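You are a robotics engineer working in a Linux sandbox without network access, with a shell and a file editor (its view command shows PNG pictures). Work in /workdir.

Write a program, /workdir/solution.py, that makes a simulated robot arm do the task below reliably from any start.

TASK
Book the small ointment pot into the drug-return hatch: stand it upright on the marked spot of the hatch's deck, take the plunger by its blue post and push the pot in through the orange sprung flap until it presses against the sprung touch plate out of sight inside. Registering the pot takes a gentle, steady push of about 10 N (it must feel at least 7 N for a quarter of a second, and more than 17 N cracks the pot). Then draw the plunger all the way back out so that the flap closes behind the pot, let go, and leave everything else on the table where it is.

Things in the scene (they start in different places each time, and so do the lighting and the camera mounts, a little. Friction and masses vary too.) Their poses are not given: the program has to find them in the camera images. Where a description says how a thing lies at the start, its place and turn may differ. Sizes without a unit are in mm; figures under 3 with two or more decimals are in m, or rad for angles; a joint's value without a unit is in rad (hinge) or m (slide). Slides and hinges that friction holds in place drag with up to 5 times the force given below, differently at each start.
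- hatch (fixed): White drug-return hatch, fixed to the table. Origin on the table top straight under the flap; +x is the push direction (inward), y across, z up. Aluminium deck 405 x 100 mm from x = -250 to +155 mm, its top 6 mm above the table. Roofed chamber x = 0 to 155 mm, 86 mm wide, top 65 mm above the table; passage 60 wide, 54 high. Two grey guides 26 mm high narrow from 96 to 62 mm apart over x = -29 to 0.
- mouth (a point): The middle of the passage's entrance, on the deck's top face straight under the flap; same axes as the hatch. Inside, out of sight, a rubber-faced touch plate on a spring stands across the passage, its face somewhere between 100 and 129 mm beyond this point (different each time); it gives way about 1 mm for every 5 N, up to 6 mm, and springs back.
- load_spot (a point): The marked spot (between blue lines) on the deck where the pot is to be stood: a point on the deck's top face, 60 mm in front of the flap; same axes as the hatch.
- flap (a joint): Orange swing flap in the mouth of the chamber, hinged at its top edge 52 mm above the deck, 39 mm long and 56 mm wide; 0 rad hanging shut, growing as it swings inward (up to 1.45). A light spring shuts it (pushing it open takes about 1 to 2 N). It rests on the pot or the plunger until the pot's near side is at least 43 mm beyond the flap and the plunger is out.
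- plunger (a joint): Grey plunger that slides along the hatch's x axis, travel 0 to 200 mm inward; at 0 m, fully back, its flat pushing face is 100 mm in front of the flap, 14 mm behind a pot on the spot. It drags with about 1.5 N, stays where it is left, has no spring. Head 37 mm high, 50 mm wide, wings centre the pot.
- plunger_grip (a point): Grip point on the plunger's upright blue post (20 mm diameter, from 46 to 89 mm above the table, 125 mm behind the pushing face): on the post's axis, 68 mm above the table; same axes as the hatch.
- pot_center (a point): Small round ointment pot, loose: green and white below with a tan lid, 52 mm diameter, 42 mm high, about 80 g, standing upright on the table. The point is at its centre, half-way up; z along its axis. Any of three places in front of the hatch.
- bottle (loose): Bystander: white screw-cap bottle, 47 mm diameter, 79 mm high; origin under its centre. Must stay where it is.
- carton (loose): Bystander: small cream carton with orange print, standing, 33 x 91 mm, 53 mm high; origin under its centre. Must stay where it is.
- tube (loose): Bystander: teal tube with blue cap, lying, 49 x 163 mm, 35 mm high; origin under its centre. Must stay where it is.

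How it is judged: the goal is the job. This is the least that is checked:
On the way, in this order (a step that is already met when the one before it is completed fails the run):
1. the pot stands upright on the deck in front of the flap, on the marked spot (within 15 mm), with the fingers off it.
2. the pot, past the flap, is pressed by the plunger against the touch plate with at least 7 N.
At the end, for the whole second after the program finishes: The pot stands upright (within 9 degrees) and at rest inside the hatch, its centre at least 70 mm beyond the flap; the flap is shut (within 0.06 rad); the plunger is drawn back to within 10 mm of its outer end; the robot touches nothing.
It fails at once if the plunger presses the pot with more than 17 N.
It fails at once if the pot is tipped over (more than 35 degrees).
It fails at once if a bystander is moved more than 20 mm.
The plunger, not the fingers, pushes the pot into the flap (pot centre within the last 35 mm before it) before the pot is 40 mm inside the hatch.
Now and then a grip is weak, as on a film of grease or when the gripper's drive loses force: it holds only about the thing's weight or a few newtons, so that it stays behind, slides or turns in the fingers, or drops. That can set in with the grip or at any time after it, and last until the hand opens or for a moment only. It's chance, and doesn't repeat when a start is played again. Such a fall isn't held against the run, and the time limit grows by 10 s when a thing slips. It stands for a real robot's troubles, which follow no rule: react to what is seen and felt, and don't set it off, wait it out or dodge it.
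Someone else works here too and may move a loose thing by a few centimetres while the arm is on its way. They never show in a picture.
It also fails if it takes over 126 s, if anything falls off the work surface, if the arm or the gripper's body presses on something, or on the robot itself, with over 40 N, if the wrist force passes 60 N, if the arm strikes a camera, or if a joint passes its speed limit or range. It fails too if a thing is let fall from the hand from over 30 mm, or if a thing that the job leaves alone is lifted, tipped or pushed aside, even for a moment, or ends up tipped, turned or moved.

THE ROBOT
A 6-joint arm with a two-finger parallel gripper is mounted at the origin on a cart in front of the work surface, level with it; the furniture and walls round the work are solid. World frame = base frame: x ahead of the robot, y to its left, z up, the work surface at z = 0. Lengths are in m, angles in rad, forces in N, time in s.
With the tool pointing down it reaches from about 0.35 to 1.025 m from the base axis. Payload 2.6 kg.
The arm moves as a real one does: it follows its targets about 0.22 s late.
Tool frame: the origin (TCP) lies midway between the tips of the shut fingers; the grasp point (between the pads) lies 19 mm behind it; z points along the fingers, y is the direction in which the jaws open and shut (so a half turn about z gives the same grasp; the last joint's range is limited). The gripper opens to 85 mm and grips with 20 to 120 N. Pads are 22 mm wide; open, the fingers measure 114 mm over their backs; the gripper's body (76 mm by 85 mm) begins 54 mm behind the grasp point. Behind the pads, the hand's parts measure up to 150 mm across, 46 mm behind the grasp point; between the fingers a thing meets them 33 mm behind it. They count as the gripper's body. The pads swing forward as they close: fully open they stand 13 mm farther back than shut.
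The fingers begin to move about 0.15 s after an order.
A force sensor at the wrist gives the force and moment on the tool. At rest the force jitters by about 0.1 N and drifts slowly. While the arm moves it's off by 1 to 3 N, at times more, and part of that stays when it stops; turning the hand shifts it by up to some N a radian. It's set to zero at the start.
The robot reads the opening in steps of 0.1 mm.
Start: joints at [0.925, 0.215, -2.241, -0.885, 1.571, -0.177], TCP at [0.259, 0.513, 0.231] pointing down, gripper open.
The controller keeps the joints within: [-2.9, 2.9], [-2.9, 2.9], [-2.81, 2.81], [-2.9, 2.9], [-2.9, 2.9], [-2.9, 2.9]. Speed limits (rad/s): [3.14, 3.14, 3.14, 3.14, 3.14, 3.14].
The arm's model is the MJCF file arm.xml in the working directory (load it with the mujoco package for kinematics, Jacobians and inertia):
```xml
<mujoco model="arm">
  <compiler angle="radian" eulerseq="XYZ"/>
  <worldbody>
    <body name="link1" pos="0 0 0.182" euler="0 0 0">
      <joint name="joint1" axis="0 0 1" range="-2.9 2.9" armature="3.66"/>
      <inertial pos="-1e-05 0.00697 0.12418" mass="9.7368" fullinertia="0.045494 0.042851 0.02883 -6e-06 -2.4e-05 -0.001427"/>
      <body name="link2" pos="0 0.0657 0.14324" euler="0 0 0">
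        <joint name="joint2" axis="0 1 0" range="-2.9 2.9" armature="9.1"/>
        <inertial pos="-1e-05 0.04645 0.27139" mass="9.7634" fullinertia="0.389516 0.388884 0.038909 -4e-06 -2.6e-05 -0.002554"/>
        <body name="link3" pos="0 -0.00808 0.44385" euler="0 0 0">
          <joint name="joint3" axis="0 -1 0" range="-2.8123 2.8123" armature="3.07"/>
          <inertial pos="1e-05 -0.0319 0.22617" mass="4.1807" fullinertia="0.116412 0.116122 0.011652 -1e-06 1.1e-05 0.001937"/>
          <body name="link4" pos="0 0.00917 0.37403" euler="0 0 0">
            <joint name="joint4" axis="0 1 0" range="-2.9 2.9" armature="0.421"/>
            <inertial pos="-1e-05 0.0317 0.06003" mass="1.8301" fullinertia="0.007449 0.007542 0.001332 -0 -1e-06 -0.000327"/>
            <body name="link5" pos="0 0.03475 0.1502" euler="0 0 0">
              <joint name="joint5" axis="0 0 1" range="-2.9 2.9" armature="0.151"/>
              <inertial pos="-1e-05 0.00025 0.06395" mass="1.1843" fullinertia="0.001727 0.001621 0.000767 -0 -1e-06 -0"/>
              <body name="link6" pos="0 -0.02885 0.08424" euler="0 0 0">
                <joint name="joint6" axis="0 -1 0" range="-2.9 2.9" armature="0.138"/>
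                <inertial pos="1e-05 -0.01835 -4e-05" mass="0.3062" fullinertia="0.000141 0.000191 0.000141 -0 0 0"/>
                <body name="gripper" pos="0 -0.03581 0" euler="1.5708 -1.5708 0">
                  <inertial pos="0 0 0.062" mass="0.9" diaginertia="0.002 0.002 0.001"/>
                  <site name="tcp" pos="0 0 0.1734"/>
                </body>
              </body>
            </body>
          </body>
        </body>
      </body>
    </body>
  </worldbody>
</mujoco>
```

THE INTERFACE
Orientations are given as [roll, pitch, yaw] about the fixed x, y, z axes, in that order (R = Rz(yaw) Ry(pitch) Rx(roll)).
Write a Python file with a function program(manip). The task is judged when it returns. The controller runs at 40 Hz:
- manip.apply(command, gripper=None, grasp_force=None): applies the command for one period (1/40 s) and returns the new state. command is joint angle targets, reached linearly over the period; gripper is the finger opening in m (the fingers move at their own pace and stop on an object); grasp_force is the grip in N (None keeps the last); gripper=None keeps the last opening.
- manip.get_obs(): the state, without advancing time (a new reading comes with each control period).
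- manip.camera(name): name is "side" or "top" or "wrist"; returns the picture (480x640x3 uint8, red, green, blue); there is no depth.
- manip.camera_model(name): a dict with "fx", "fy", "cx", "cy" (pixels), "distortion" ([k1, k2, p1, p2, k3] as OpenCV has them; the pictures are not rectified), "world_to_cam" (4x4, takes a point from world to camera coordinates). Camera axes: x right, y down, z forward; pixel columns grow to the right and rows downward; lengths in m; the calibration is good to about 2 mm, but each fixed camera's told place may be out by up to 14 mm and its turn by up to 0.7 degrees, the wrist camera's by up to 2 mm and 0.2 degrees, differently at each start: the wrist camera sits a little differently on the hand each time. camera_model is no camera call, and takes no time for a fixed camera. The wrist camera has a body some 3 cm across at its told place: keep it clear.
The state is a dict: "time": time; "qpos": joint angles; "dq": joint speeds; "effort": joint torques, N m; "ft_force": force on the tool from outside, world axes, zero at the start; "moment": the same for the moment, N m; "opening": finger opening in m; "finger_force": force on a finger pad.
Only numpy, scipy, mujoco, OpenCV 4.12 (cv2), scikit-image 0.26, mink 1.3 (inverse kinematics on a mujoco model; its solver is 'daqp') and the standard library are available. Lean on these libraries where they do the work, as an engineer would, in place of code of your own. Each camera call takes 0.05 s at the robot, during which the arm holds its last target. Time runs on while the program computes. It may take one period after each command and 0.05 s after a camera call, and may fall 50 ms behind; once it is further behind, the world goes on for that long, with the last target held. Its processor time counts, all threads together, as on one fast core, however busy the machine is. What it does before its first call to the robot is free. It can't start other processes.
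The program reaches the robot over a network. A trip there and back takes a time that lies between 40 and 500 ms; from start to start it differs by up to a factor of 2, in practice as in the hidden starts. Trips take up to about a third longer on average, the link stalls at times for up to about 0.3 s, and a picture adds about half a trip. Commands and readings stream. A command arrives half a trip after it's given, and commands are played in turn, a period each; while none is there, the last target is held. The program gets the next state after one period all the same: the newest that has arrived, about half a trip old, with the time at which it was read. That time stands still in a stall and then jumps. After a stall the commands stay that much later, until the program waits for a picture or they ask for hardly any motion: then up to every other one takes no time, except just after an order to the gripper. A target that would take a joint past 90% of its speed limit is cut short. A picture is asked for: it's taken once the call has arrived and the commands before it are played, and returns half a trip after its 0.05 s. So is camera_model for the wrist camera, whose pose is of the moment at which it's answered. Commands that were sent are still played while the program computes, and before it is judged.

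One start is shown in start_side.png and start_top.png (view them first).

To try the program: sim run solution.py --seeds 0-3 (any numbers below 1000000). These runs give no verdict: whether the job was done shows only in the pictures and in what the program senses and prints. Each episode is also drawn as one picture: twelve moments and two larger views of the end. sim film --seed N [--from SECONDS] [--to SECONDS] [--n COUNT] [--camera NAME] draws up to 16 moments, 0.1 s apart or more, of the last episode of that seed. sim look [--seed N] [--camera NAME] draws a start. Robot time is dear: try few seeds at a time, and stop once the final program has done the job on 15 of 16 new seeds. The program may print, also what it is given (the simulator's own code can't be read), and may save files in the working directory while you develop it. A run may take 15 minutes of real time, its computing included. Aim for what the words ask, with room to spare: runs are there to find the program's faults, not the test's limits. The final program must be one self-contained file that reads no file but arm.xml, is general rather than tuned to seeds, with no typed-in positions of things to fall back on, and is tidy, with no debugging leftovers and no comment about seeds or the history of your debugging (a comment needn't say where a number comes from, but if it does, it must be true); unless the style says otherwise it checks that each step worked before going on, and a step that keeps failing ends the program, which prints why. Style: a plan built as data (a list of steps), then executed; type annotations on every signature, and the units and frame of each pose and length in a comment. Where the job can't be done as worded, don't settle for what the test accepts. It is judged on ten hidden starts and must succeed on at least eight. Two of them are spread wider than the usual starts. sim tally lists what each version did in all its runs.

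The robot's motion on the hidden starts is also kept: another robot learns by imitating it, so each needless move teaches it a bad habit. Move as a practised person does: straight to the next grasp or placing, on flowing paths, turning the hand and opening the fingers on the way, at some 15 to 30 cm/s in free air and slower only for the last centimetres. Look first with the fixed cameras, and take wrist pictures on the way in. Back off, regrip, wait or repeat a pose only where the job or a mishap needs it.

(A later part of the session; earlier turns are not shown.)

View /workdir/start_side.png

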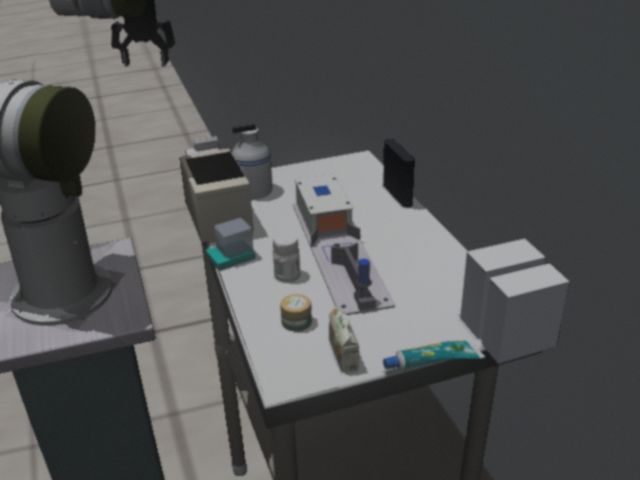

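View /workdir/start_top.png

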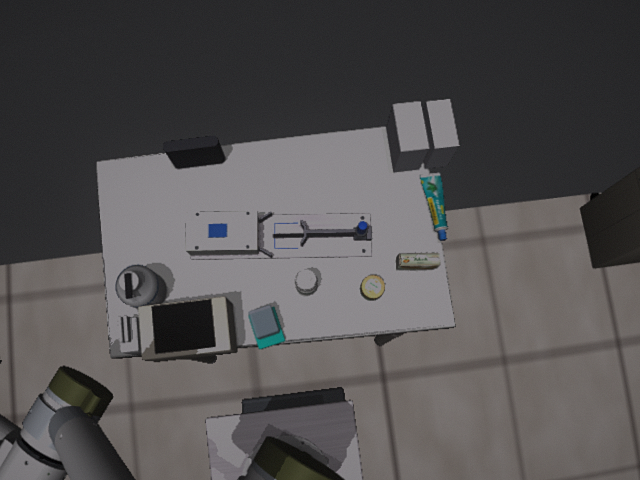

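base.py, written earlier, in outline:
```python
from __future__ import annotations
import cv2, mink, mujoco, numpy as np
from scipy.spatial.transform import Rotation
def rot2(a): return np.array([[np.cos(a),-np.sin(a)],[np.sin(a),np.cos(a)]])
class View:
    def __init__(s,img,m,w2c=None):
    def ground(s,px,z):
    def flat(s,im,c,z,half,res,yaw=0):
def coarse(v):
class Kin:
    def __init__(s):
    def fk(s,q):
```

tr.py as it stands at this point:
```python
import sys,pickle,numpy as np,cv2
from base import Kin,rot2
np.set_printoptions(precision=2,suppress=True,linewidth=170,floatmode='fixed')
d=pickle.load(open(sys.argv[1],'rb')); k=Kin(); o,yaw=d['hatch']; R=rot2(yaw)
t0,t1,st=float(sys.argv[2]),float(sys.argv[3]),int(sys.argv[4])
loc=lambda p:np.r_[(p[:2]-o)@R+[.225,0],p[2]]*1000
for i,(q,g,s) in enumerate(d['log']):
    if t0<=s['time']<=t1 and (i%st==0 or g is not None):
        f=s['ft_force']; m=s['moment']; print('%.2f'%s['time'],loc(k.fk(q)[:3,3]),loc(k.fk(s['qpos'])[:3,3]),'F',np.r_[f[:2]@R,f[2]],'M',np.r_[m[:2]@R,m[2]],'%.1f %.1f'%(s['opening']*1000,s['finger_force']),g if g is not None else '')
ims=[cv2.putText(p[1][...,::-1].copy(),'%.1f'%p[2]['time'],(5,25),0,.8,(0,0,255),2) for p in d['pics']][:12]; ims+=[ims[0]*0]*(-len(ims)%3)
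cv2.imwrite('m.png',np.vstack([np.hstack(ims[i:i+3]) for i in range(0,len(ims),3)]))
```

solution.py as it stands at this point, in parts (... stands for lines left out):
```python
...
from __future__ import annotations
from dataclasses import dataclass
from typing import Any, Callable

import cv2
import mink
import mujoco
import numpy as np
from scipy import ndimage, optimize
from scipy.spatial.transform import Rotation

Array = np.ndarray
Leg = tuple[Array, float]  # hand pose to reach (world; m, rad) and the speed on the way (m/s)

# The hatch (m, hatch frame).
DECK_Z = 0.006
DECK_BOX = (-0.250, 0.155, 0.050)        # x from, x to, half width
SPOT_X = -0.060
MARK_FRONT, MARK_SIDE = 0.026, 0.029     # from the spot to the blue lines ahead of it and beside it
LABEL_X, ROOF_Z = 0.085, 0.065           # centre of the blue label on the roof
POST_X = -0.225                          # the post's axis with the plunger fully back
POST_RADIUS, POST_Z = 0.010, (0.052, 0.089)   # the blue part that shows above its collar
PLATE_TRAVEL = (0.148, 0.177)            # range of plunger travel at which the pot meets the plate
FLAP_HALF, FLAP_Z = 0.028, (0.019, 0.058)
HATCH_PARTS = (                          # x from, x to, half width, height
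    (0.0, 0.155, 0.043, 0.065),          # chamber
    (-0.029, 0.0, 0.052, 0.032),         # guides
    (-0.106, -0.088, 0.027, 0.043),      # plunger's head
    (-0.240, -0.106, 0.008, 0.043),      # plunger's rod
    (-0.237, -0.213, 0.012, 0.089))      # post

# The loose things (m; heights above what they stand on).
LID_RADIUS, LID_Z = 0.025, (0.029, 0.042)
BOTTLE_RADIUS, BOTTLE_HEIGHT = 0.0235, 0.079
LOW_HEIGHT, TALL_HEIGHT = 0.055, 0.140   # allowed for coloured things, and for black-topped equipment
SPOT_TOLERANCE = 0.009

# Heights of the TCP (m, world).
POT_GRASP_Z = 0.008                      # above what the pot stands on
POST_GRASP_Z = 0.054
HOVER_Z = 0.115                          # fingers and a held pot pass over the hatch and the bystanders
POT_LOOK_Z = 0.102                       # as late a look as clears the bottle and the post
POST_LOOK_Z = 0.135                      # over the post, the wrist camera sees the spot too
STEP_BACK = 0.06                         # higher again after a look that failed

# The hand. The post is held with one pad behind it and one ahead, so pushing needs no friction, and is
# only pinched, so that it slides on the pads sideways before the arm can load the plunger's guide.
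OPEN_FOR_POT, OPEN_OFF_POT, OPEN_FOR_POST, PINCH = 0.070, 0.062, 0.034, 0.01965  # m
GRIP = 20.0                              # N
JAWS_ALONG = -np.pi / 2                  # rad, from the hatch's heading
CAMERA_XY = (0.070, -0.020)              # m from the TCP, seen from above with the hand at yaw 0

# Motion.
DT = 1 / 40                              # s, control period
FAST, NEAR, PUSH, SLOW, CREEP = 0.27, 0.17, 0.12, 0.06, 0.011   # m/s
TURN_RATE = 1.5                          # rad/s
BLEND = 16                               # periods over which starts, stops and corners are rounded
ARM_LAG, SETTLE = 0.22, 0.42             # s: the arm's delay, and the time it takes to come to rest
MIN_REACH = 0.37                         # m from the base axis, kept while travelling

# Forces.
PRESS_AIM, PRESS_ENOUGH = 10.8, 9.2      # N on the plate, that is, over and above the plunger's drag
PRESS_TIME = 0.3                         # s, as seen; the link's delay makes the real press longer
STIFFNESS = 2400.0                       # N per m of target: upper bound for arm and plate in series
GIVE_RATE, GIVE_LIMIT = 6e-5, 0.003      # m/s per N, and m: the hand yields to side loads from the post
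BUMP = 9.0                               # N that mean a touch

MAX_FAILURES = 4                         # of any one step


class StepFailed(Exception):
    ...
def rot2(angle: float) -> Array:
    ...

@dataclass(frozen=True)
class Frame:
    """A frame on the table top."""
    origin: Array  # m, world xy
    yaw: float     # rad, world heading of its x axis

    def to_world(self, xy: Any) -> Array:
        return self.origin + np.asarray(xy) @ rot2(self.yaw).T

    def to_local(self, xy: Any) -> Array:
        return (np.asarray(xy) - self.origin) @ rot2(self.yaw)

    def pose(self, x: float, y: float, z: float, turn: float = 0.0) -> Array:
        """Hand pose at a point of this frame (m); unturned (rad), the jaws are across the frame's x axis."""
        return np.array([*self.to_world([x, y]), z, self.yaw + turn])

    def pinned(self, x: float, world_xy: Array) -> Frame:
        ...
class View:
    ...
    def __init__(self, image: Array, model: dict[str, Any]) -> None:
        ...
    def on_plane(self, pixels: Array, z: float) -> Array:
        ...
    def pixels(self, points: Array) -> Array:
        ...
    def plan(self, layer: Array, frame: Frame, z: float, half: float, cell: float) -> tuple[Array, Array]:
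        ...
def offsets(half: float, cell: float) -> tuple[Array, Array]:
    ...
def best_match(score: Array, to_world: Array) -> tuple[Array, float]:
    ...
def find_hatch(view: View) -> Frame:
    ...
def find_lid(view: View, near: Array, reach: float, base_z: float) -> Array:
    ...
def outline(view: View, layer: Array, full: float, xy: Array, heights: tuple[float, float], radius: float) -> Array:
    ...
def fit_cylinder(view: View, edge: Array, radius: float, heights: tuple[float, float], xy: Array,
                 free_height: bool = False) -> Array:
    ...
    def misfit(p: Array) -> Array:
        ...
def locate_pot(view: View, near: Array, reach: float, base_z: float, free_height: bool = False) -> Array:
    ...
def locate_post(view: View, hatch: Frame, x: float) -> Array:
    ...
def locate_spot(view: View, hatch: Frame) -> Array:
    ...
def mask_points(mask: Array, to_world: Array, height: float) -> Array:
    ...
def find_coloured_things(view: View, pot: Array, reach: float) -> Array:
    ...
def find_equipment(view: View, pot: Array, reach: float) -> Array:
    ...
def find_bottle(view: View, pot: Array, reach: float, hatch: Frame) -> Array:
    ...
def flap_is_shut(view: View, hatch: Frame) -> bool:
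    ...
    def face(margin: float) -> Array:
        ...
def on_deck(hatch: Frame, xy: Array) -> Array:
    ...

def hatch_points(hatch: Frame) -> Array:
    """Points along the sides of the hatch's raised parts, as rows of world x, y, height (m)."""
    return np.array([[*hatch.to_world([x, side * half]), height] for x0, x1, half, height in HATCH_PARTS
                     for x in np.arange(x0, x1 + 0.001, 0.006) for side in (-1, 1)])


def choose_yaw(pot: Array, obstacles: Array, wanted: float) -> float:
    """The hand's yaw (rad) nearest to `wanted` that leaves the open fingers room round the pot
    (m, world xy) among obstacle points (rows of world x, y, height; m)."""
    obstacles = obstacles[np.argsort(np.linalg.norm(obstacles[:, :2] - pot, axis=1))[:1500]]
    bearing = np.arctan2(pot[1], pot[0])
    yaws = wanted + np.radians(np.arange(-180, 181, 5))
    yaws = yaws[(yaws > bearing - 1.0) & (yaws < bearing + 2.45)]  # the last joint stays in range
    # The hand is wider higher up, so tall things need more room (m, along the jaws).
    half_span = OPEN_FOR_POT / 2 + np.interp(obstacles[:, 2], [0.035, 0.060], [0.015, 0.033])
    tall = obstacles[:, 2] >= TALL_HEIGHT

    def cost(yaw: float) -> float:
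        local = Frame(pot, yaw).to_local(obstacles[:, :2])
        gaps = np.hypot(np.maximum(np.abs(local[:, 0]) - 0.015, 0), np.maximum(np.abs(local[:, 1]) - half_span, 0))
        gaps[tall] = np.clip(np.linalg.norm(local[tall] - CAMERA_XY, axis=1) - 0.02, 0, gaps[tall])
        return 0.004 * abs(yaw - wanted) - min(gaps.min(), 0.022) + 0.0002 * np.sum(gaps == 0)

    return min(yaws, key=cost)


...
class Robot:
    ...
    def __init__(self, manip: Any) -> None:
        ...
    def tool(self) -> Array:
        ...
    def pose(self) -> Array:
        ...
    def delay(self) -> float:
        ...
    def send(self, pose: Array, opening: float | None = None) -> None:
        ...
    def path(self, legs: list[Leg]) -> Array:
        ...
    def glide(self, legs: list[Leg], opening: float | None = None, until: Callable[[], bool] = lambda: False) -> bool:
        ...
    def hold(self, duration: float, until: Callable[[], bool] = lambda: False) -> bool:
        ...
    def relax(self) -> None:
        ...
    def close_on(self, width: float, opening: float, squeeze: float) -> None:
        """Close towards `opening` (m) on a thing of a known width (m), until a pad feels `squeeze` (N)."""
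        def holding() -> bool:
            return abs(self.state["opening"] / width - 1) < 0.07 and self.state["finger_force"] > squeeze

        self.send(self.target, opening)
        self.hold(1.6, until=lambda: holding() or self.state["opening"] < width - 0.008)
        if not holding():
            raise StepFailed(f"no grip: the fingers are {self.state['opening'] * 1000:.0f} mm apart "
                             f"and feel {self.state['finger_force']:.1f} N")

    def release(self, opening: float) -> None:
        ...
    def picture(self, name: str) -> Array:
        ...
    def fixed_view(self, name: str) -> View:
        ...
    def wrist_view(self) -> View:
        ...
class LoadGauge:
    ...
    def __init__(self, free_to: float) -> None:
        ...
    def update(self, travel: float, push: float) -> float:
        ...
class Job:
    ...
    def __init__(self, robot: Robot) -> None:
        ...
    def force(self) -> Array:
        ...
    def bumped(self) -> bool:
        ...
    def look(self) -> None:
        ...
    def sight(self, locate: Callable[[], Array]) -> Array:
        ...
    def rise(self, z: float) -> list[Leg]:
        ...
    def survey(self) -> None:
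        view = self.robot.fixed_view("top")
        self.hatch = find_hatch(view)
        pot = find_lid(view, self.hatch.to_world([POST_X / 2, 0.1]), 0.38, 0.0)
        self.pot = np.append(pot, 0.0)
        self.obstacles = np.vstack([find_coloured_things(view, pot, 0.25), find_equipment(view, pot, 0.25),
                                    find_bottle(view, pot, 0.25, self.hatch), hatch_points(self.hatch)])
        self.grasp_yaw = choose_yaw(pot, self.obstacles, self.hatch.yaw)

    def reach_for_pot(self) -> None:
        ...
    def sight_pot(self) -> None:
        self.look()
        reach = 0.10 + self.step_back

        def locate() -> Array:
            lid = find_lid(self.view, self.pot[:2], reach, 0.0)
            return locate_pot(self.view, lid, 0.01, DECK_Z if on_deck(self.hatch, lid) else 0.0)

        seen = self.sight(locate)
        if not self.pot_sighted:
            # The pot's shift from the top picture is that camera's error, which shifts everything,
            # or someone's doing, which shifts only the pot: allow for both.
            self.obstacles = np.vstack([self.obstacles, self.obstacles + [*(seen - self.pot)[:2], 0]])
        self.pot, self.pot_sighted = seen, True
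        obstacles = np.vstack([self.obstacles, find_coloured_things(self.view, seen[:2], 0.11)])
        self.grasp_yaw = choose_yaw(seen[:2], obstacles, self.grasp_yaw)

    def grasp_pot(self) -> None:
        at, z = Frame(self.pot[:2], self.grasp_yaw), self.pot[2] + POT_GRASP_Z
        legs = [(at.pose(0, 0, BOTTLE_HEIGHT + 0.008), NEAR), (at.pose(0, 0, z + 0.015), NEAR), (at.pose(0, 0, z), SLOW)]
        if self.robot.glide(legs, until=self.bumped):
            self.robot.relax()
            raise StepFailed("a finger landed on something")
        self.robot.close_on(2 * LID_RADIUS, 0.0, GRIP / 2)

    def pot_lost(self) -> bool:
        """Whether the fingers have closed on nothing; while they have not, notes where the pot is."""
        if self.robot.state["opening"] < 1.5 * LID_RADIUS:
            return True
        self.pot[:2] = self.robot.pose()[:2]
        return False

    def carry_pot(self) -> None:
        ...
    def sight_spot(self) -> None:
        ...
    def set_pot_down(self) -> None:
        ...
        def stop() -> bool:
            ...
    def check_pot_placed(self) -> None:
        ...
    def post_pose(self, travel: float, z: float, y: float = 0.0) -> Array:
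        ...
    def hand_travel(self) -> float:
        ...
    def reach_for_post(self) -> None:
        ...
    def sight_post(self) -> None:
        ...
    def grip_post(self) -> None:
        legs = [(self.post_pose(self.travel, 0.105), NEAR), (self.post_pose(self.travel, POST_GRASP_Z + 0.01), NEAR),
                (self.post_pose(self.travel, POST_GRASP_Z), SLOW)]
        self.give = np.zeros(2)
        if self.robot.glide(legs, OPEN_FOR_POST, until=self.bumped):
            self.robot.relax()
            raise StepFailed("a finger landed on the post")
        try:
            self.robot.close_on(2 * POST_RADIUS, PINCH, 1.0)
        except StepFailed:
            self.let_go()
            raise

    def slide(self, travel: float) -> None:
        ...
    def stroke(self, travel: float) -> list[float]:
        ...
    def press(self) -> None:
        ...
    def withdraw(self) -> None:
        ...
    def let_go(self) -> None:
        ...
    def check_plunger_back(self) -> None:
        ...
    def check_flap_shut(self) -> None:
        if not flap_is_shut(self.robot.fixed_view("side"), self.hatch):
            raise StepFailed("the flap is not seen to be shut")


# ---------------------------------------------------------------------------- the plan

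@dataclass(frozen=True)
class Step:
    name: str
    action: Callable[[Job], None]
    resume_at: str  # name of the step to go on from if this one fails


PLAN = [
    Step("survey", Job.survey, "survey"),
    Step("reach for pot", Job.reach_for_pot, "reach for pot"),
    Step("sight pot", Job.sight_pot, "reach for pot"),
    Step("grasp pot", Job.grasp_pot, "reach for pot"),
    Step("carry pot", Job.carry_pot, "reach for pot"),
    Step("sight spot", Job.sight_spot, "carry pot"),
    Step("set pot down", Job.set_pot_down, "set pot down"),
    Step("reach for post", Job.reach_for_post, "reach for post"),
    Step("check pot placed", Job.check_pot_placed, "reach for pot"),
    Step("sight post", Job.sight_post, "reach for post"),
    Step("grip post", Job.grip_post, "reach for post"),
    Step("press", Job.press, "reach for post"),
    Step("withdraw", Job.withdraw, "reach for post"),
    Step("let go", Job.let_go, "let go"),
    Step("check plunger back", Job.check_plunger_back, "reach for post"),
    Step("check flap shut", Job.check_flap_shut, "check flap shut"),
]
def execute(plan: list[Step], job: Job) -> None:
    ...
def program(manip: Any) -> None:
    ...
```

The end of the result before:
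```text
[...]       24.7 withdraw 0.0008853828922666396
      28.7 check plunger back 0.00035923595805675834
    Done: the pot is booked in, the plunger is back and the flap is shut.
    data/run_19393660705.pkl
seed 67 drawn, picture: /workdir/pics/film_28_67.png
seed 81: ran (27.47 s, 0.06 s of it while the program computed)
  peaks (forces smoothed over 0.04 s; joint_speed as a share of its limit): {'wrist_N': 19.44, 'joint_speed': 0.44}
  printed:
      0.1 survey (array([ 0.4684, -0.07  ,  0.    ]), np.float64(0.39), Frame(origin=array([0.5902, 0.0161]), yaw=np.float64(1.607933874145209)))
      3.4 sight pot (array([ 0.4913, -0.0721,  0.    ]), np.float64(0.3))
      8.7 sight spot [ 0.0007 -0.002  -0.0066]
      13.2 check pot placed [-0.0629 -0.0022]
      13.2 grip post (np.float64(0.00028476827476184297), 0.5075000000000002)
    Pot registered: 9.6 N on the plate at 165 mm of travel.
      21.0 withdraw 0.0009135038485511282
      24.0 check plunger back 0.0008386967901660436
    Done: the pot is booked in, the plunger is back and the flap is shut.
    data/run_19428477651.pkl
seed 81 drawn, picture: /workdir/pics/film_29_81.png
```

```bash
cd /workdir; cat > t10.py <<'E'
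import solution as S, cv2, numpy as np, glob, pickle, sys
from solution import *
from base import Kin
k=Kin(); o=[]
for f in sys.argv[1:]:
    d=pickle.load(open(f,'rb')); m=d['models']; t2c=m['wrist']['world_to_cam']@k.fk(m['wrist_obs']['qpos'])
    class R:
        def fixed_view(s,n): return View(d['pics'][0][1],m['top'])
    j=Job(R()); j.survey(); y0=j.grasp_yaw
    n,im,ob=d['pics'][1]; v=View(im,{**m['wrist'],'world_to_cam':t2c@np.linalg.inv(k.fk(ob['qpos']))})
    j.view=v; j.look=lambda:None
    cy=S.choose_yaw; O=[]
    S.choose_yaw=lambda p,ob,w:(O.append(ob),cy(p,ob,w))[1]; j.sight_pot(); S.choose_yaw=cy
    pot=j.pot[:2]; F,A=v.plan(im,Frame(pot,0),.04,.14,.0006); Ai=cv2.invertAffineTransform(A)
    for p in O[0]: cv2.circle(F,tuple((Ai@[*p[:2],1]).astype(int).tolist()),1 if p[2]!=.055 else 0,(255,0,0),-1)
    for y,c in((y0,(0,255,0)),(j.grasp_yaw,(0,0,255))): cv2.polylines(F,[np.array([Ai@[*Frame(pot,y).to_world(c),1] for c in[(-.012,-.068),(.012,-.068),(.012,.068),(-.012,.068)]]).astype(np.int32)],True,c)
    o.append(F)
o+=[o[0]*0]*(-len(o)%4)
cv2.imwrite('m.png',np.vstack([np.hstack(o[i:i+4]) for i in range(0,len(o),4)])[...,::-1])
E
python t10.py data/run_19315580630.pkl data/run_19354043115.pkl data/run_19393660705.pkl data/run_19428477651.pkl data/run_19221598452.pkl data/run_19117693918.pkl data/run_19223362216.pkl data/run_18682959412.pkl
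```

View /workdir/m.png

View /workdir/pics/film_27_54.png

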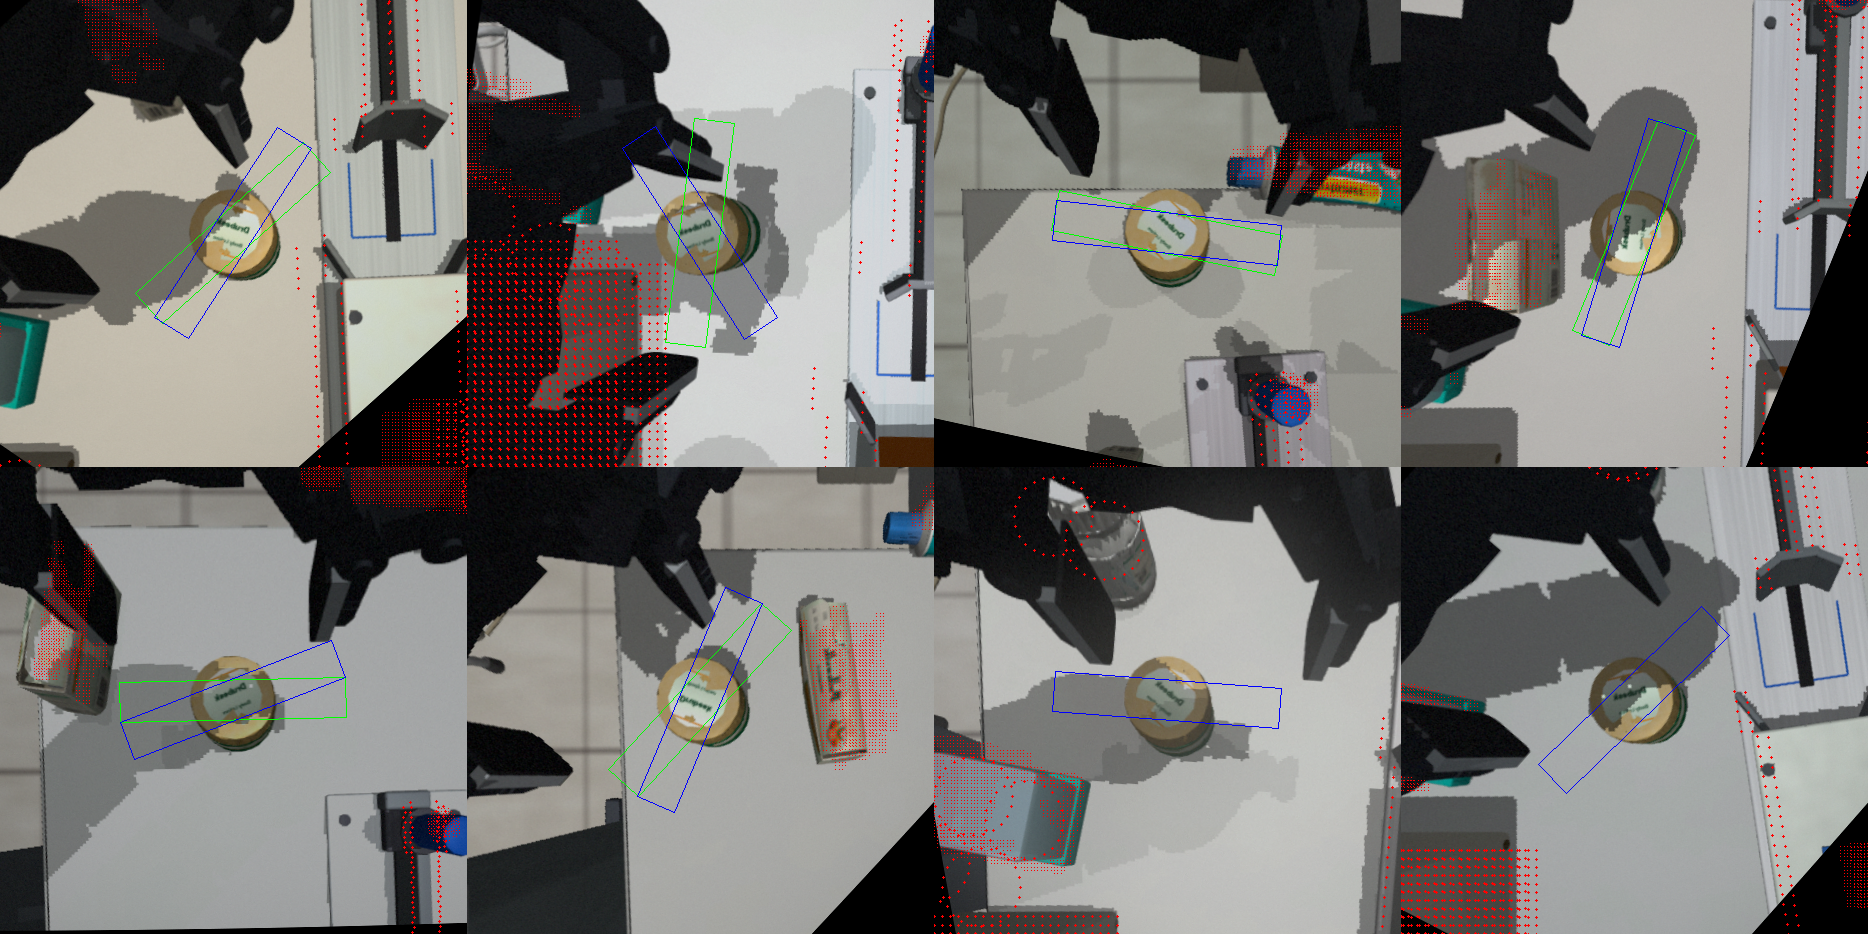

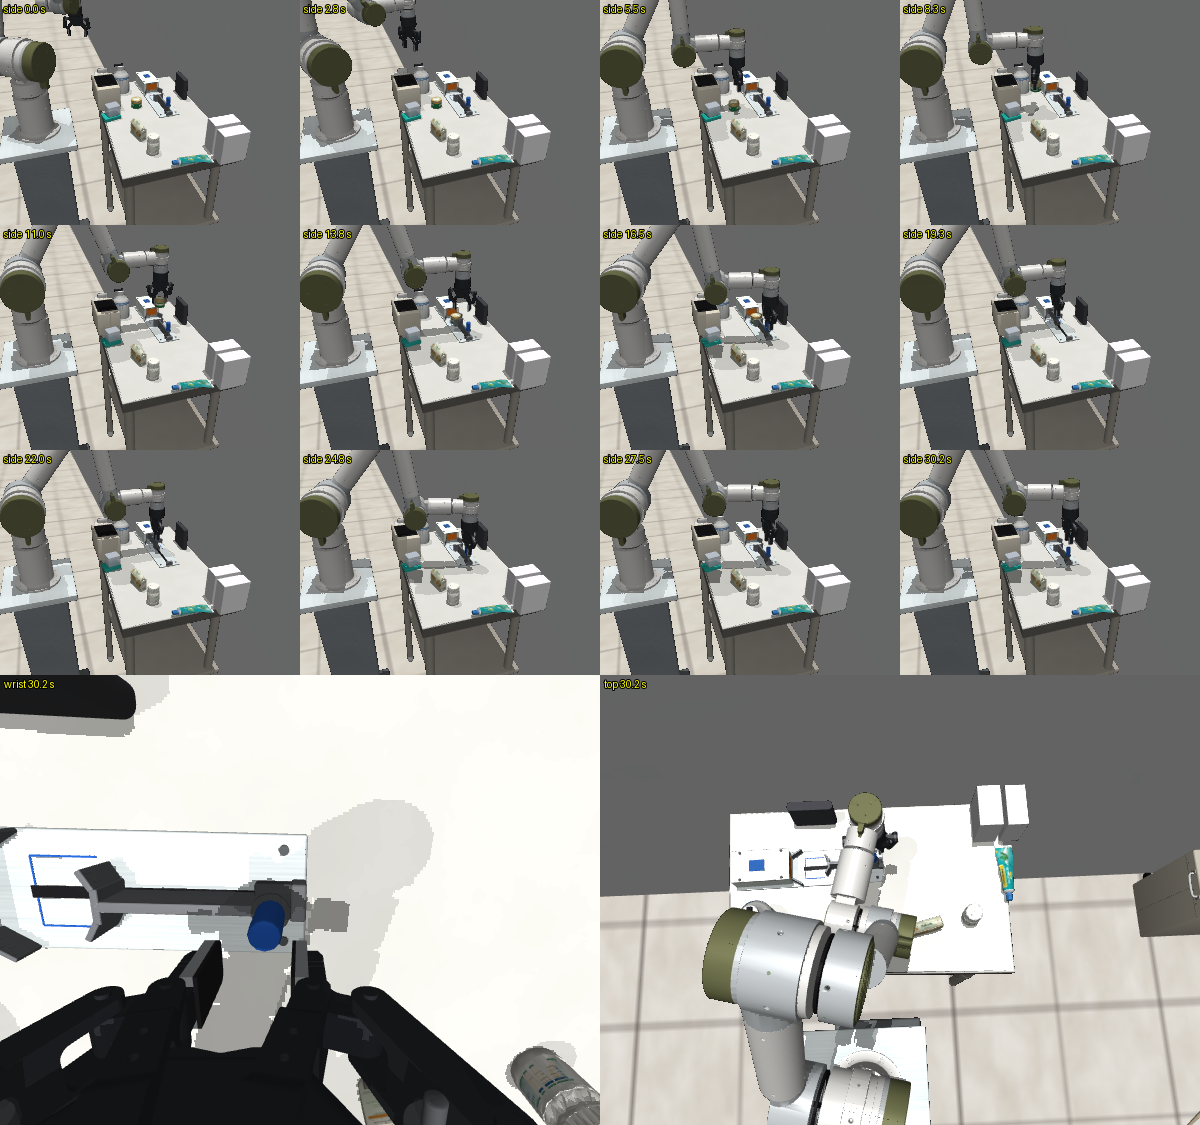

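```bash
cd /workdir; cat > inj.py <<'E'
_send=Robot.send; F=dict(A=0,C=0,D=0)
def _s(self,pose,opening=None):
    j=JOBS[0]; st=self.state
    if F['A']==0 and st['finger_force']>10 and pose[2]>0.0085 and pose[2]<0.02: F['A']=1; opening=0.058
    elif F['A']==1 and pose[2]>0.085: F['A']=2; opening=0.0
    elif F['A']==2 and pose[2]<0.024 and not j.home_sighted and j.held is None:   # second grasp 15 mm too high
        pose=np.array(pose); pose[2]=0.024
    if F['C']==0 and j.travel>0.152: F['C']=1; opening=0.028
    if F['D']==0 and j.registered and j.travel<0.12: F['D']=1; opening=0.05
    _send(self,pose,opening)
Robot.send=_s
E
cat solution.py rec.py inj.py > devi.py; sim run devi.py --seeds 100-101
```

```text
seed 100: ran (48.68 s, 0.07 s of it while the program computed)
  peaks (forces smoothed over 0.04 s; joint_speed as a share of its limit): {'wrist_N': 21.15, 'joint_speed': 0.49}
  printed:
      0.1 survey (array([0.4394, 0.0032, 0.    ]), np.float64(1.45), Frame(origin=array([0.5966, 0.0944]), yaw=np.float64(1.446389034222912)))
      3.2 sight pot (array([0.4451, 0.0242, 0.    ]), np.float64(-0.3))
    'carry pot' failed at 8.1 s: the pot slipped out of the fingers. Resuming at 'reach for pot'.
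      8.6 sight pot (array([0.4443, 0.0224, 0.    ]), np.float64(-0.33))
      14.6 sight spot [-0.     -0.0008 -0.0242]
      18.9 check pot placed [-0.0598 -0.    ]
      18.9 grip post (np.float64(0.0004317406216471087), 0.5393933333333331)
    'press' failed at 25.5 s: the post forced the fingers apart. Resuming at 'reach for post'.
      27.1 check pot placed [-0.0602 -0.0039]
      27.1 grip post (np.float64(0.15599732859980317), 0.5330299999999999)
    Pot registered: 9.6 N on the plate at 180 mm of travel.
    'withdraw' failed at 40.1 s: the post forced the fingers apart. Resuming at 'reach for post'.
      41.8 check pot placed [-0.0602 -0.0018]
      41.8 grip post (np.float64(0.04551603387495312), 0.5330300000000009)
      43.4 withdraw 0.0009020270886834214
      45.2 check plunger back 0.0008186885526023924
    Done: the pot is booked in, the plunger is back and the flap is shut.
    data/run_19518983004.pkl
seed 101: ran (49.38 s, 0.09 s of it while the program computed)
  peaks (forces smoothed over 0.04 s; joint_speed as a share of its limit): {'wrist_N': 21.7, 'joint_speed': 0.4}
  printed:
      0.2 survey (array([ 0.5024, -0.0182,  0.    ]), np.float64(1.6), Frame(origin=array([0.6233, 0.161 ]), yaw=np.float64(1.5974822826328081)))
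      3.6 sight pot (array([ 0.5034, -0.0152,  0.    ]), np.float64(1.6))
    'carry pot' failed at 7.6 s: the pot slipped out of the fingers. Resuming at 'reach for pot'.
      8.4 sight pot (array([ 0.5047, -0.0153,  0.    ]), np.float64(1.6))
      13.7 sight spot [ 0.0013 -0.0012 -0.0232]
      18.0 check pot placed [-0.0618  0.    ]
      18.0 grip post (np.float64(0.001233188264622903), 0.6033333333333312)
    'press' failed at 25.9 s: the post forced the fingers apart. Resuming at 'reach for post'.
      27.6 check pot placed [-0.0617 -0.001 ]
      27.6 grip post (np.float64(0.15731074055153943), 0.5969699999999989)
    Pot registered: 9.7 N on the plate at 161 mm of travel.
    'withdraw' failed at 39.9 s: the post forced the fingers apart. Resuming at 'reach for post'.
      41.6 check pot placed [-0.0617 -0.0009]
      41.6 grip post (np.float64(0.03504260240459392), 0.5906066666666666)
      43.2 withdraw 0.0015748147916540556
      45.8 check plunger back 0.001554028603081986
    Done: the pot is booked in, the plunger is back and the flap is shut.
    data/run_19515210278.pkl
seed 100 drawn, picture: /workdir/pics/film_31_100.png
seed 101 drawn, picture: /workdir/pics/film_31_101.png
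2 run
```

```bash
cd /workdir; python - <<'E'
import pickle,glob,numpy as np
for f in sorted(glob.glob('data/run_19*')):
    d=pickle.load(open(f,'rb')); a=np.array([(l[2]['opening']*1000,l[2]['finger_force']) for l in d['log']]); a=a[(a[:,0]>45)&(a[:,1]>12)]
    print(f,np.percentile(a[:,0],[2,50,98]).round(1),np.median(a[:,1]).round(1))
E
python tr.py data/run_19428477651.pkl 4.6 11.5 4; python t10.py data/run_19518983004.pkl
```

View /workdir/m.png

```text
data/run_19107364219.pkl [50.9 50.9 50.9] 21.0
data/run_19108465509.pkl [50.9 50.9 50.9] 21.1
data/run_19109462614.pkl [50.9 50.9 50.9] 21.0
data/run_19117693918.pkl [50.9 50.9 50.9] 21.3
data/run_19219344141.pkl [50.9 50.9 50.9] 21.0
data/run_19221598452.pkl [50.9 50.9 50.9] 21.0
data/run_19221795090.pkl [50.9 50.9 50.9] 21.1
data/run_19223362216.pkl [50.9 50.9 50.9] 21.0
data/run_19315580630.pkl [50.9 50.9 50.9] 21.0
data/run_19354043115.pkl [50.9 50.9 50.9] 21.1
data/run_19393660705.pkl [50.9 50.9 50.9] 21.0
data/run_19428477651.pkl [50.9 50.9 50.9] 21.0
data/run_19515210278.pkl [50.6 50.6 50.9] 21.1
data/run_19518983004.pkl [50.6 50.6 50.9] 21.2
4.67 [142.67 123.44  82.89] [145.23 142.90 102.07] F [-0.93  0.78  0.22] M [-0.04 -0.01  0.02] 70.0 0.0 
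4.76 [142.26 120.31  67.61] [145.16 142.69 101.94] F [-0.43  0.94  0.56] M [-0.01 -0.02  0.02] 70.0 0.0 
4.85 [142.23 120.11  50.72] [144.55 141.11 101.08] F [-0.45  1.17  0.68] M [ 0.02 -0.04  0.01] 70.0 0.0 
4.97 [142.23 120.11  34.58] [142.08 134.59  96.60] F [-0.91  1.15  0.92] M [-0.02  0.01  0.02] 70.0 0.0 
5.05 [142.23 120.11  22.40] [140.98 128.29  89.88] F [-0.69  0.19  1.14] M [-0.04 -0.01  0.01] 70.0 0.0 
5.16 [142.23 120.11  14.91] [140.15 123.13  77.82] F [-0.56  0.04  0.47] M [-0.02 -0.03  0.01] 70.0 0.0 
5.26 [142.23 120.11  10.21] [139.71 120.53  64.38] F [-0.99 -0.58  0.49] M [-0.03 -0.01  0.01] 70.0 0.0 
5.37 [142.23 120.11   8.23] [139.66 119.83  47.32] F [-0.31  0.15  0.48] M [-0.03 -0.02  0.01] 70.0 0.0 
5.46 [142.23 120.11   8.00] [139.76 120.00  33.80] F [-0.96  0.81 -0.17] M [-0.04 -0.02  0.02] 70.0 0.0 
5.47 [142.23 120.11   8.00] [139.78 120.05  31.63] F [-0.80  0.49 -0.04] M [-0.03 -0.01  0.01] 70.0 0.0 0.0
5.54 [142.23 120.11   8.00] [139.86 120.21  24.07] F [-0.41  0.75  0.05] M [-0.02 -0.01  0.01] 70.0 0.0 
5.67 [142.23 120.11   8.00] [140.01 120.35  14.27] F [-0.90  0.28 -0.29] M [-0.01 -0.02  0.01] 70.0 0.0 
5.77 [142.23 120.11   8.00] [140.69 120.34  10.42] F [-0.75  0.46  0.03] M [-0.02 -0.03  0.02] 70.0 0.0 
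5.87 [142.23 120.11   8.00] [141.27 120.09   9.04] F [-0.65  0.08  0.32] M [-0.00 -0.03  0.01] 70.0 0.0 
5.97 [142.23 120.11   8.00] [141.69 119.85   8.71] F [-0.99  0.13 -0.09] M [-0.02 -0.04  0.01] 60.7 0.0 
6.06 [142.23 120.11   8.02] [141.91 119.59   8.77] F [-0.49  0.56 -0.05] M [-0.04 -0.05  0.00] 50.9 21.0 
6.16 [142.23 120.11   9.80] [141.90 119.54   8.76] F [-1.21  1.34  2.80] M [0.08 0.01 0.02] 50.9 21.2 
6.27 [142.23 120.11  18.30] [141.91 119.52   8.74] F [-1.09  1.55  4.66] M [ 0.16 -0.01  0.01] 50.9 21.3 
6.37 [142.23 120.11  33.52] [141.91 119.51   8.73] F [-1.22  2.16  6.15] M [ 0.23 -0.02  0.02] 50.9 21.4 
6.47 [142.23 120.11  50.50] [141.91 119.51   8.73] F [-1.33  2.39  6.25] M [ 0.24 -0.02  0.02] 50.9 21.4 
6.57 [142.23 120.11  67.50] [141.91 119.51   8.73] F [-1.08  1.98  6.31] M [ 0.23 -0.00  0.01] 50.9 21.4 
6.65 [142.23 120.11  84.50] [142.16 120.09   9.44] F [-0.17  1.24 -2.63] M [ 0.04 -0.05  0.01] 50.9 21.0 
6.78 [142.32 119.55 100.69] [141.70 118.79  22.00] F [-0.58  0.47 -1.12] M [-0.04 -0.01  0.02] 50.9 21.0 
6.85 [143.01 115.31 111.52] [141.56 118.53  32.67] F [-1.39 -0.08 -1.14] M [-0.00 -0.03  0.02] 50.9 21.0 
6.97 [144.53 105.90 114.84] [141.40 118.04  51.47] F [-0.90  0.60 -1.36] M [-0.04 -0.02  0.01] 50.9 21.0 
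7.07 [146.41  94.31 115.00] [141.35 117.86  68.31] F [-0.57  0.71 -0.94] M [-0.03 -0.02  0.01] 50.9 21.0 
7.16 [148.30  82.62 115.00] [141.30 117.51  83.76] F [-0.18  1.02 -0.86] M [-0.03 -0.01  0.02] 50.9 21.0 
7.22 [150.20  70.93 115.00] [141.94 117.56  93.76] F [-0.91  0.68  0.57] M [-0.04 -0.02  0.02] 50.9 21.0 
7.36 [152.09  59.23 115.00] [144.03 113.67 106.64] F [-0.91  1.29  0.25] M [ 0.02 -0.01  0.01] 50.9 21.0 
7.46 [153.98  47.54 115.00] [145.40 105.23 110.96] F [-0.78 -0.24 -0.16] M [ 0.02 -0.02  0.01] 50.9 21.0 
7.56 [155.87  35.85 115.00] [147.12  95.30 112.47] F [-0.63  0.57 -1.17] M [ 0.00 -0.01  0.01] 50.9 21.0 
7.66 [157.58  25.34 115.00] [148.60  83.11 115.85] F [ 0.26  0.30 -0.37] M [-0.02 -0.02  0.01] 50.9 21.0 
7.75 [158.54  19.37 115.00] [150.19  72.48 116.66] F [-0.32  1.05 -0.70] M [ 0.01 -0.01  0.00] 50.9 21.0 
7.87 [158.75  18.08 115.00] [152.48  59.14 116.65] F [0.29 0.47 0.77] M [-0.00  0.00 -0.00] 50.9 21.0 
7.97 [158.76  18.06 115.00] [154.40  47.61 116.55] F [-0.05 -0.17 -1.20] M [ 0.02 -0.01  0.01] 50.9 21.0 
8.07 [158.76  18.06 115.00] [156.22  36.51 116.49] F [ 0.05  0.35 -0.63] M [-0.03  0.01 -0.00] 50.9 21.0 
8.17 [158.76  18.06 115.00] [157.67  27.73 116.48] F [ 0.39  0.48 -0.94] M [-0.05  0.00 -0.01] 50.9 21.0 
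8.26 [158.76  18.06 115.00] [158.53  23.05 116.39] F [ 0.49 -0.67 -0.72] M [-0.03  0.02 -0.00] 50.9 21.0 
8.77 [158.76  18.05 114.98] [158.77  18.33 115.10] F [-0.03 -0.20 -0.78] M [0.01 0.02 0.00] 50.9 21.0 
8.90 [159.06  17.13 113.48] [158.75  18.19 115.03] F [ 0.33  0.07 -0.94] M [ 0.00  0.01 -0.01] 50.9 21.0 
8.97 [160.47  12.78 106.32] [158.75  18.15 115.01] F [ 0.00 -0.02 -0.70] M [-0.01  0.01 -0.01] 50.9 21.0 
9.07 [162.76   5.72  93.28] [158.76  18.11 115.00] F [ 0.25  0.07 -0.96] M [-0.01  0.02 -0.01] 50.9 21.0 
9.18 [164.29   0.98  77.75] [158.77  18.03 114.96] F [ 0.08  0.26 -0.63] M [-0.01  0.02 -0.01] 50.9 21.0 
9.29 [164.67  -0.18  61.11] [159.20  17.44 113.28] F [-0.02  0.68  0.85] M [ 0.01  0.03 -0.01] 50.9 21.0 
9.38 [164.68  -0.21  44.60] [160.20  15.63 108.69] F [ 0.38  0.70 -0.43] M [ 0.01  0.02 -0.01] 50.9 21.0 
9.51 [164.68  -0.21  31.41] [161.88   8.39  97.69] F [ 0.34 -0.55  0.42] M [-0.04  0.03 -0.01] 50.9 21.0 
9.58 [164.68  -0.21  23.15] [163.02   4.94  87.93] F [ 0.47 -0.20  0.24] M [-0.02  0.03 -0.01] 50.9 21.0 
9.69 [164.68  -0.21  17.94] [164.14   1.85  71.51] F [-0.03 -0.24 -0.56] M [-0.04  0.01  0.00] 50.9 21.0 
9.80 [164.68  -0.21  15.42] [164.69   0.95  55.57] F [-0.22 -0.49 -0.36] M [-0.01  0.02 -0.00] 50.9 21.0 
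9.88 [164.68  -0.21  15.00] [164.80   0.53  43.98] F [ 0.15 -0.10 -0.32] M [-0.01  0.02 -0.00] 50.9 21.0 
10.00 [164.68  -0.21  15.00] [164.98   0.83  30.03] F [ 0.22  0.19 -1.08] M [-0.01  0.01 -0.01] 50.9 21.0 
10.07 [164.68  -0.21  15.00] [164.94   0.69  24.65] F [ 0.22  0.44 -0.76] M [-0.01  0.02 -0.01] 50.9 21.0 0.062
10.20 [164.68  -0.21  15.00] [164.80   0.18  18.32] F [ 0.03  0.05 -0.86] M [-0.00  0.01  0.00] 50.9 21.0 
10.30 [164.68  -0.21  15.00] [164.74  -0.11  16.40] F [-0.07 -0.08 -0.71] M [ 0.00 -0.00 -0.00] 50.9 21.0 
10.38 [164.68  -0.21  15.00] [164.68  -0.33  15.93] F [-0.30 -0.22 -0.45] M [0.01 0.01 0.00] 50.9 21.0 
10.47 [164.68  -0.21  15.00] [164.65  -0.46  15.68] F [-0.09 -0.33 -0.62] M [ 0.01  0.00 -0.00] 50.9 21.0 
10.60 [164.68  -0.21  15.12] [164.59  -0.64  15.69] F [-0.05  0.23  0.20] M [-0.00  0.01  0.00] 61.9 0.0 
10.69 [164.68  -0.21  18.15] [164.65  -0.48  15.42] F [-0.00 -0.12 -0.03] M [ 0.01  0.01 -0.00] 62.0 0.0 
10.80 [164.68  -0.21  28.66] [164.66  -0.41  15.26] F [ 0.02 -0.24  0.32] M [ 0.02  0.01 -0.00] 62.0 0.0 
10.88 [164.68  -0.21  44.75] [164.67  -0.37  15.17] F [ 0.05 -0.21  0.19] M [0.02 0.01 0.00] 62.0 0.0 
11.00 [163.90  -0.21  61.19] [164.68  -0.37  15.16] F [ 0.12 -0.37  0.44] M [0.01 0.01 0.00] 62.0 0.0 
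11.11 [158.11  -0.21  74.03] [164.67  -0.20  15.47] F [-0.04  0.05 -1.00] M [0.01 0.01 0.00] 62.0 0.0 
11.20 [145.39  -0.21  81.89] [164.36  -1.23  22.07] F [-0.08 -0.70 -0.79] M [-0.03  0.03  0.00] 62.0 0.0 
11.29 [129.83  -0.21  87.72] [164.11  -2.27  34.83] F [0.67 0.00 0.20] M [ 0.00  0.03 -0.01] 62.0 0.0 
11.38 [114.14  -0.21  93.45] [163.92  -2.98  47.63] F [-0.17  0.10  0.69] M [-0.02  0.02 -0.01] 62.0 0.0 
11.50 [98.45 -0.21 99.18] [163.45  -3.39  63.17] F [ 0.76 -0.04  0.63] M [-0.01 -0.06 -0.00] 62.0 0.0
```

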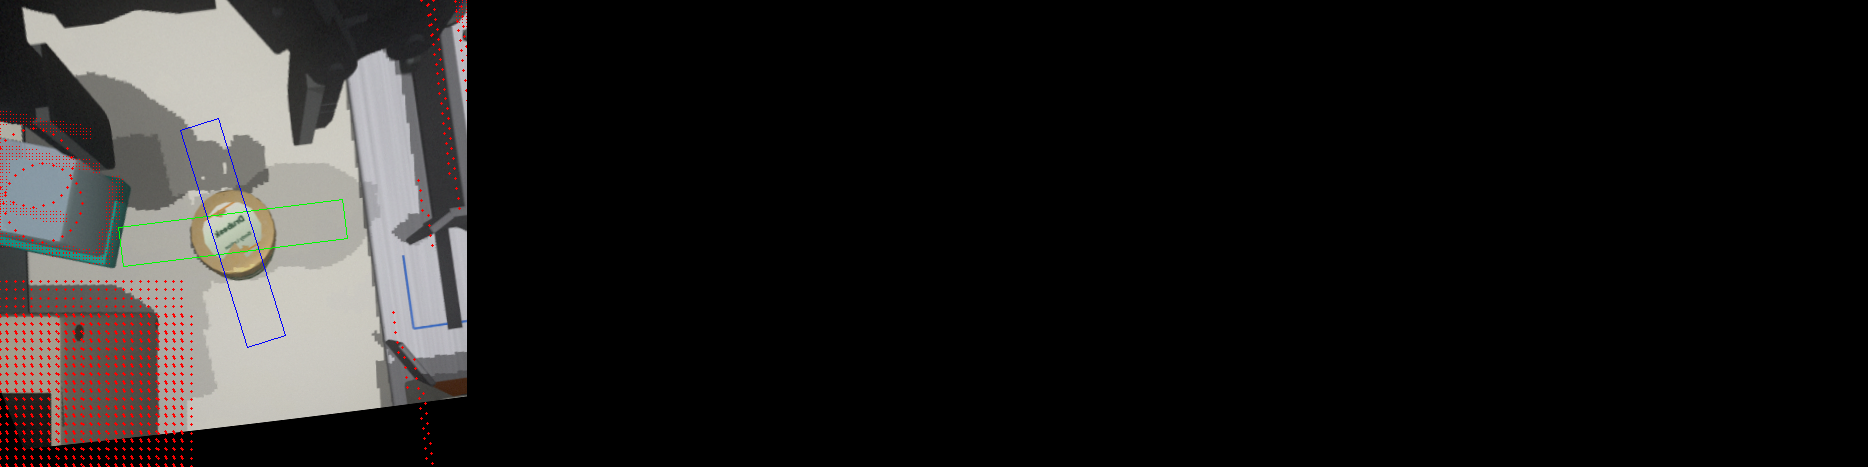

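```bash
cd /workdir; python - <<'E'
s=open('/workdir/solution.py').read()
def rep(a,b):
    global s
    assert s.count(a)==1,(a,s.count(a)); s=s.replace(a,b)
rep("def choose_yaw(pot: Array, obstacles: Array, wanted: float) -> float:","def choose_yaw(pot: Array, obstacles: Array, wanted: float, room: float) -> float:")
rep("leaves the open fingers room round the pot\n    (m, world xy)","leaves the open fingers `room` (m) round the\n    pot (m, world xy)")
rep("min(gaps.min(), 0.022)","min(gaps.min(), room)")
rep("self.obstacles, self.hatch.yaw)","self.obstacles, self.hatch.yaw, 0.022)")
rep("obstacles, self.grasp_yaw)","obstacles, self.grasp_yaw, 0.010)")
rep("SPOT_TOLERANCE = 0.009","SPOT_TOLERANCE = 0.011")
rep("LID_RADIUS, LID_Z = 0.025,","POT_WIDTH = 0.051                        # as the fingers read it\nLID_RADIUS, LID_Z = 0.025,")
i=s.index("# The hand. The post"); j=s.index("GRIP = 20.0")
s=s[:i]+'''# The hand. The fingers are ordered only just inside the pot, so that they would not ram it if it dropped.
# The post is held with one pad behind it and one ahead, so pushing needs no friction, and is only
# pinched, so that it slides on the pads sideways before the arm can load the plunger's guide.
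OPEN_FOR_POT, SHUT_ON_POT, OPEN_OFF_POT = 0.070, 0.049, 0.062   # m
OPEN_FOR_POST, SHUT_ON_POST = 0.034, 0.01965                    # m
'''+s[j:]
rep("close_on(2 * LID_RADIUS, 0.0, GRIP / 2)","close_on(POT_WIDTH, SHUT_ON_POT, GRIP / 2)")
rep("2 * POST_RADIUS, PINCH,","2 * POST_RADIUS, SHUT_ON_POST,")
rep('["opening"] < 1.5 * LID_RADIUS:','["opening"] < SHUT_ON_POT + 0.0005:')
rep('''        self.hold(1.6, until=lambda: holding() or self.state["opening"] < width - 0.008)
        if not holding():''','''        if not (self.hold(self.delay() + 0.8, until=holding) or holding()):''')
rep("# N per m of target: upper bound for arm and plate in series","# N per m of target: an overestimate for arm and plate in series")
rep('''    def to_world(self, xy: Any) -> Array:
''','''    def to_world(self, xy: ArrayLike) -> Array:
        """World xy of points given in this frame (m)."""
''')
rep('''    def to_local(self, xy: Any) -> Array:
''','''    def to_local(self, xy: ArrayLike) -> Array:
        """This frame's xy of points given in the world (m)."""
''')
rep("from scipy import ndimage","from numpy.typing import ArrayLike\nfrom scipy import ndimage")
rep("class Step:\n",'class Step:\n    """One entry of the plan."""\n')
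open('/workdir/solution.py','w').write(s)
E
cat > t11.py <<'E'
import pickle,glob,numpy as np,sys
from base import Kin,rot2
from scipy.optimize import least_squares
k=Kin()
for f in sys.argv[1:]:
    d=pickle.load(open(f,'rb')); o,yaw=d['hatch']; u=rot2(yaw)[:,0]
    a=np.array([(s['time'],((k.fk(s['qpos'])[:2,3]-o)@u+.225)*1000,-s['ft_force'][:2]@u,s['opening']) for q,g,s in d['log']])
    a=a[a[:,3]<.021]; a=a[np.unique(a[:,0],return_index=True)[1]]; xm=a[:,1].max(); im=a[:,1].argmax(); b=a[:im+1]; b=b[b[:,1]>xm-9]
    p=least_squares(lambda p:p[0]+p[1]*np.maximum(b[:,1]-p[2],0)-b[:,2],[5,4,xm-2.5]).x
    c=a[a[:,1]>p[2]]; L=c[:,2]-p[0]
    print(f[-15:],'drag %.1f k %.1f contact %.1f depth %.2f peak %.1f t>7N %.2f'%(p[0],p[1],p[2],xm-p[2],np.convolve(L,np.ones(3)/3,'same').max(),np.ptp(c[L>7,0])))
E
python t11.py data/run_19*
```

```text
19107364219.pkl drag 4.3 k 4.1 contact 167.4 depth 2.60 peak 10.5 t>7N 1.41
19108465509.pkl drag 8.8 k 4.1 contact 152.4 depth 2.55 peak 10.7 t>7N 1.25
19109462614.pkl drag 6.3 k 4.1 contact 151.2 depth 2.55 peak 10.4 t>7N 1.36
19117693918.pkl drag 5.1 k 4.1 contact 167.9 depth 2.54 peak 10.6 t>7N 1.88
19219344141.pkl drag 3.9 k 3.9 contact 174.7 depth 2.59 peak 10.4 t>7N 1.61
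19221598452.pkl drag 8.0 k 3.8 contact 178.0 depth 2.69 peak 10.5 t>7N 1.46
19221795090.pkl drag 4.8 k 4.1 contact 158.6 depth 2.58 peak 10.4 t>7N 1.75
19223362216.pkl drag 7.5 k 3.8 contact 169.8 depth 2.63 peak 10.3 t>7N 1.88
19315580630.pkl drag 7.7 k 4.0 contact 155.8 depth 2.62 peak 10.6 t>7N 1.71
19354043115.pkl drag 3.0 k 4.3 contact 152.4 depth 2.36 peak 10.5 t>7N 1.62
19393660705.pkl drag 7.5 k 4.0 contact 166.5 depth 2.67 peak 10.6 t>7N 1.72
19428477651.pkl drag 5.5 k 3.9 contact 162.2 depth 2.68 peak 10.4 t>7N 1.46
19515210278.pkl drag 5.7 k 3.7 contact 157.8 depth 3.40 peak 12.8 t>7N 2.33
19518983004.pkl drag 3.8 k 4.4 contact 177.5 depth 2.40 peak 10.4 t>7N 1.33
```

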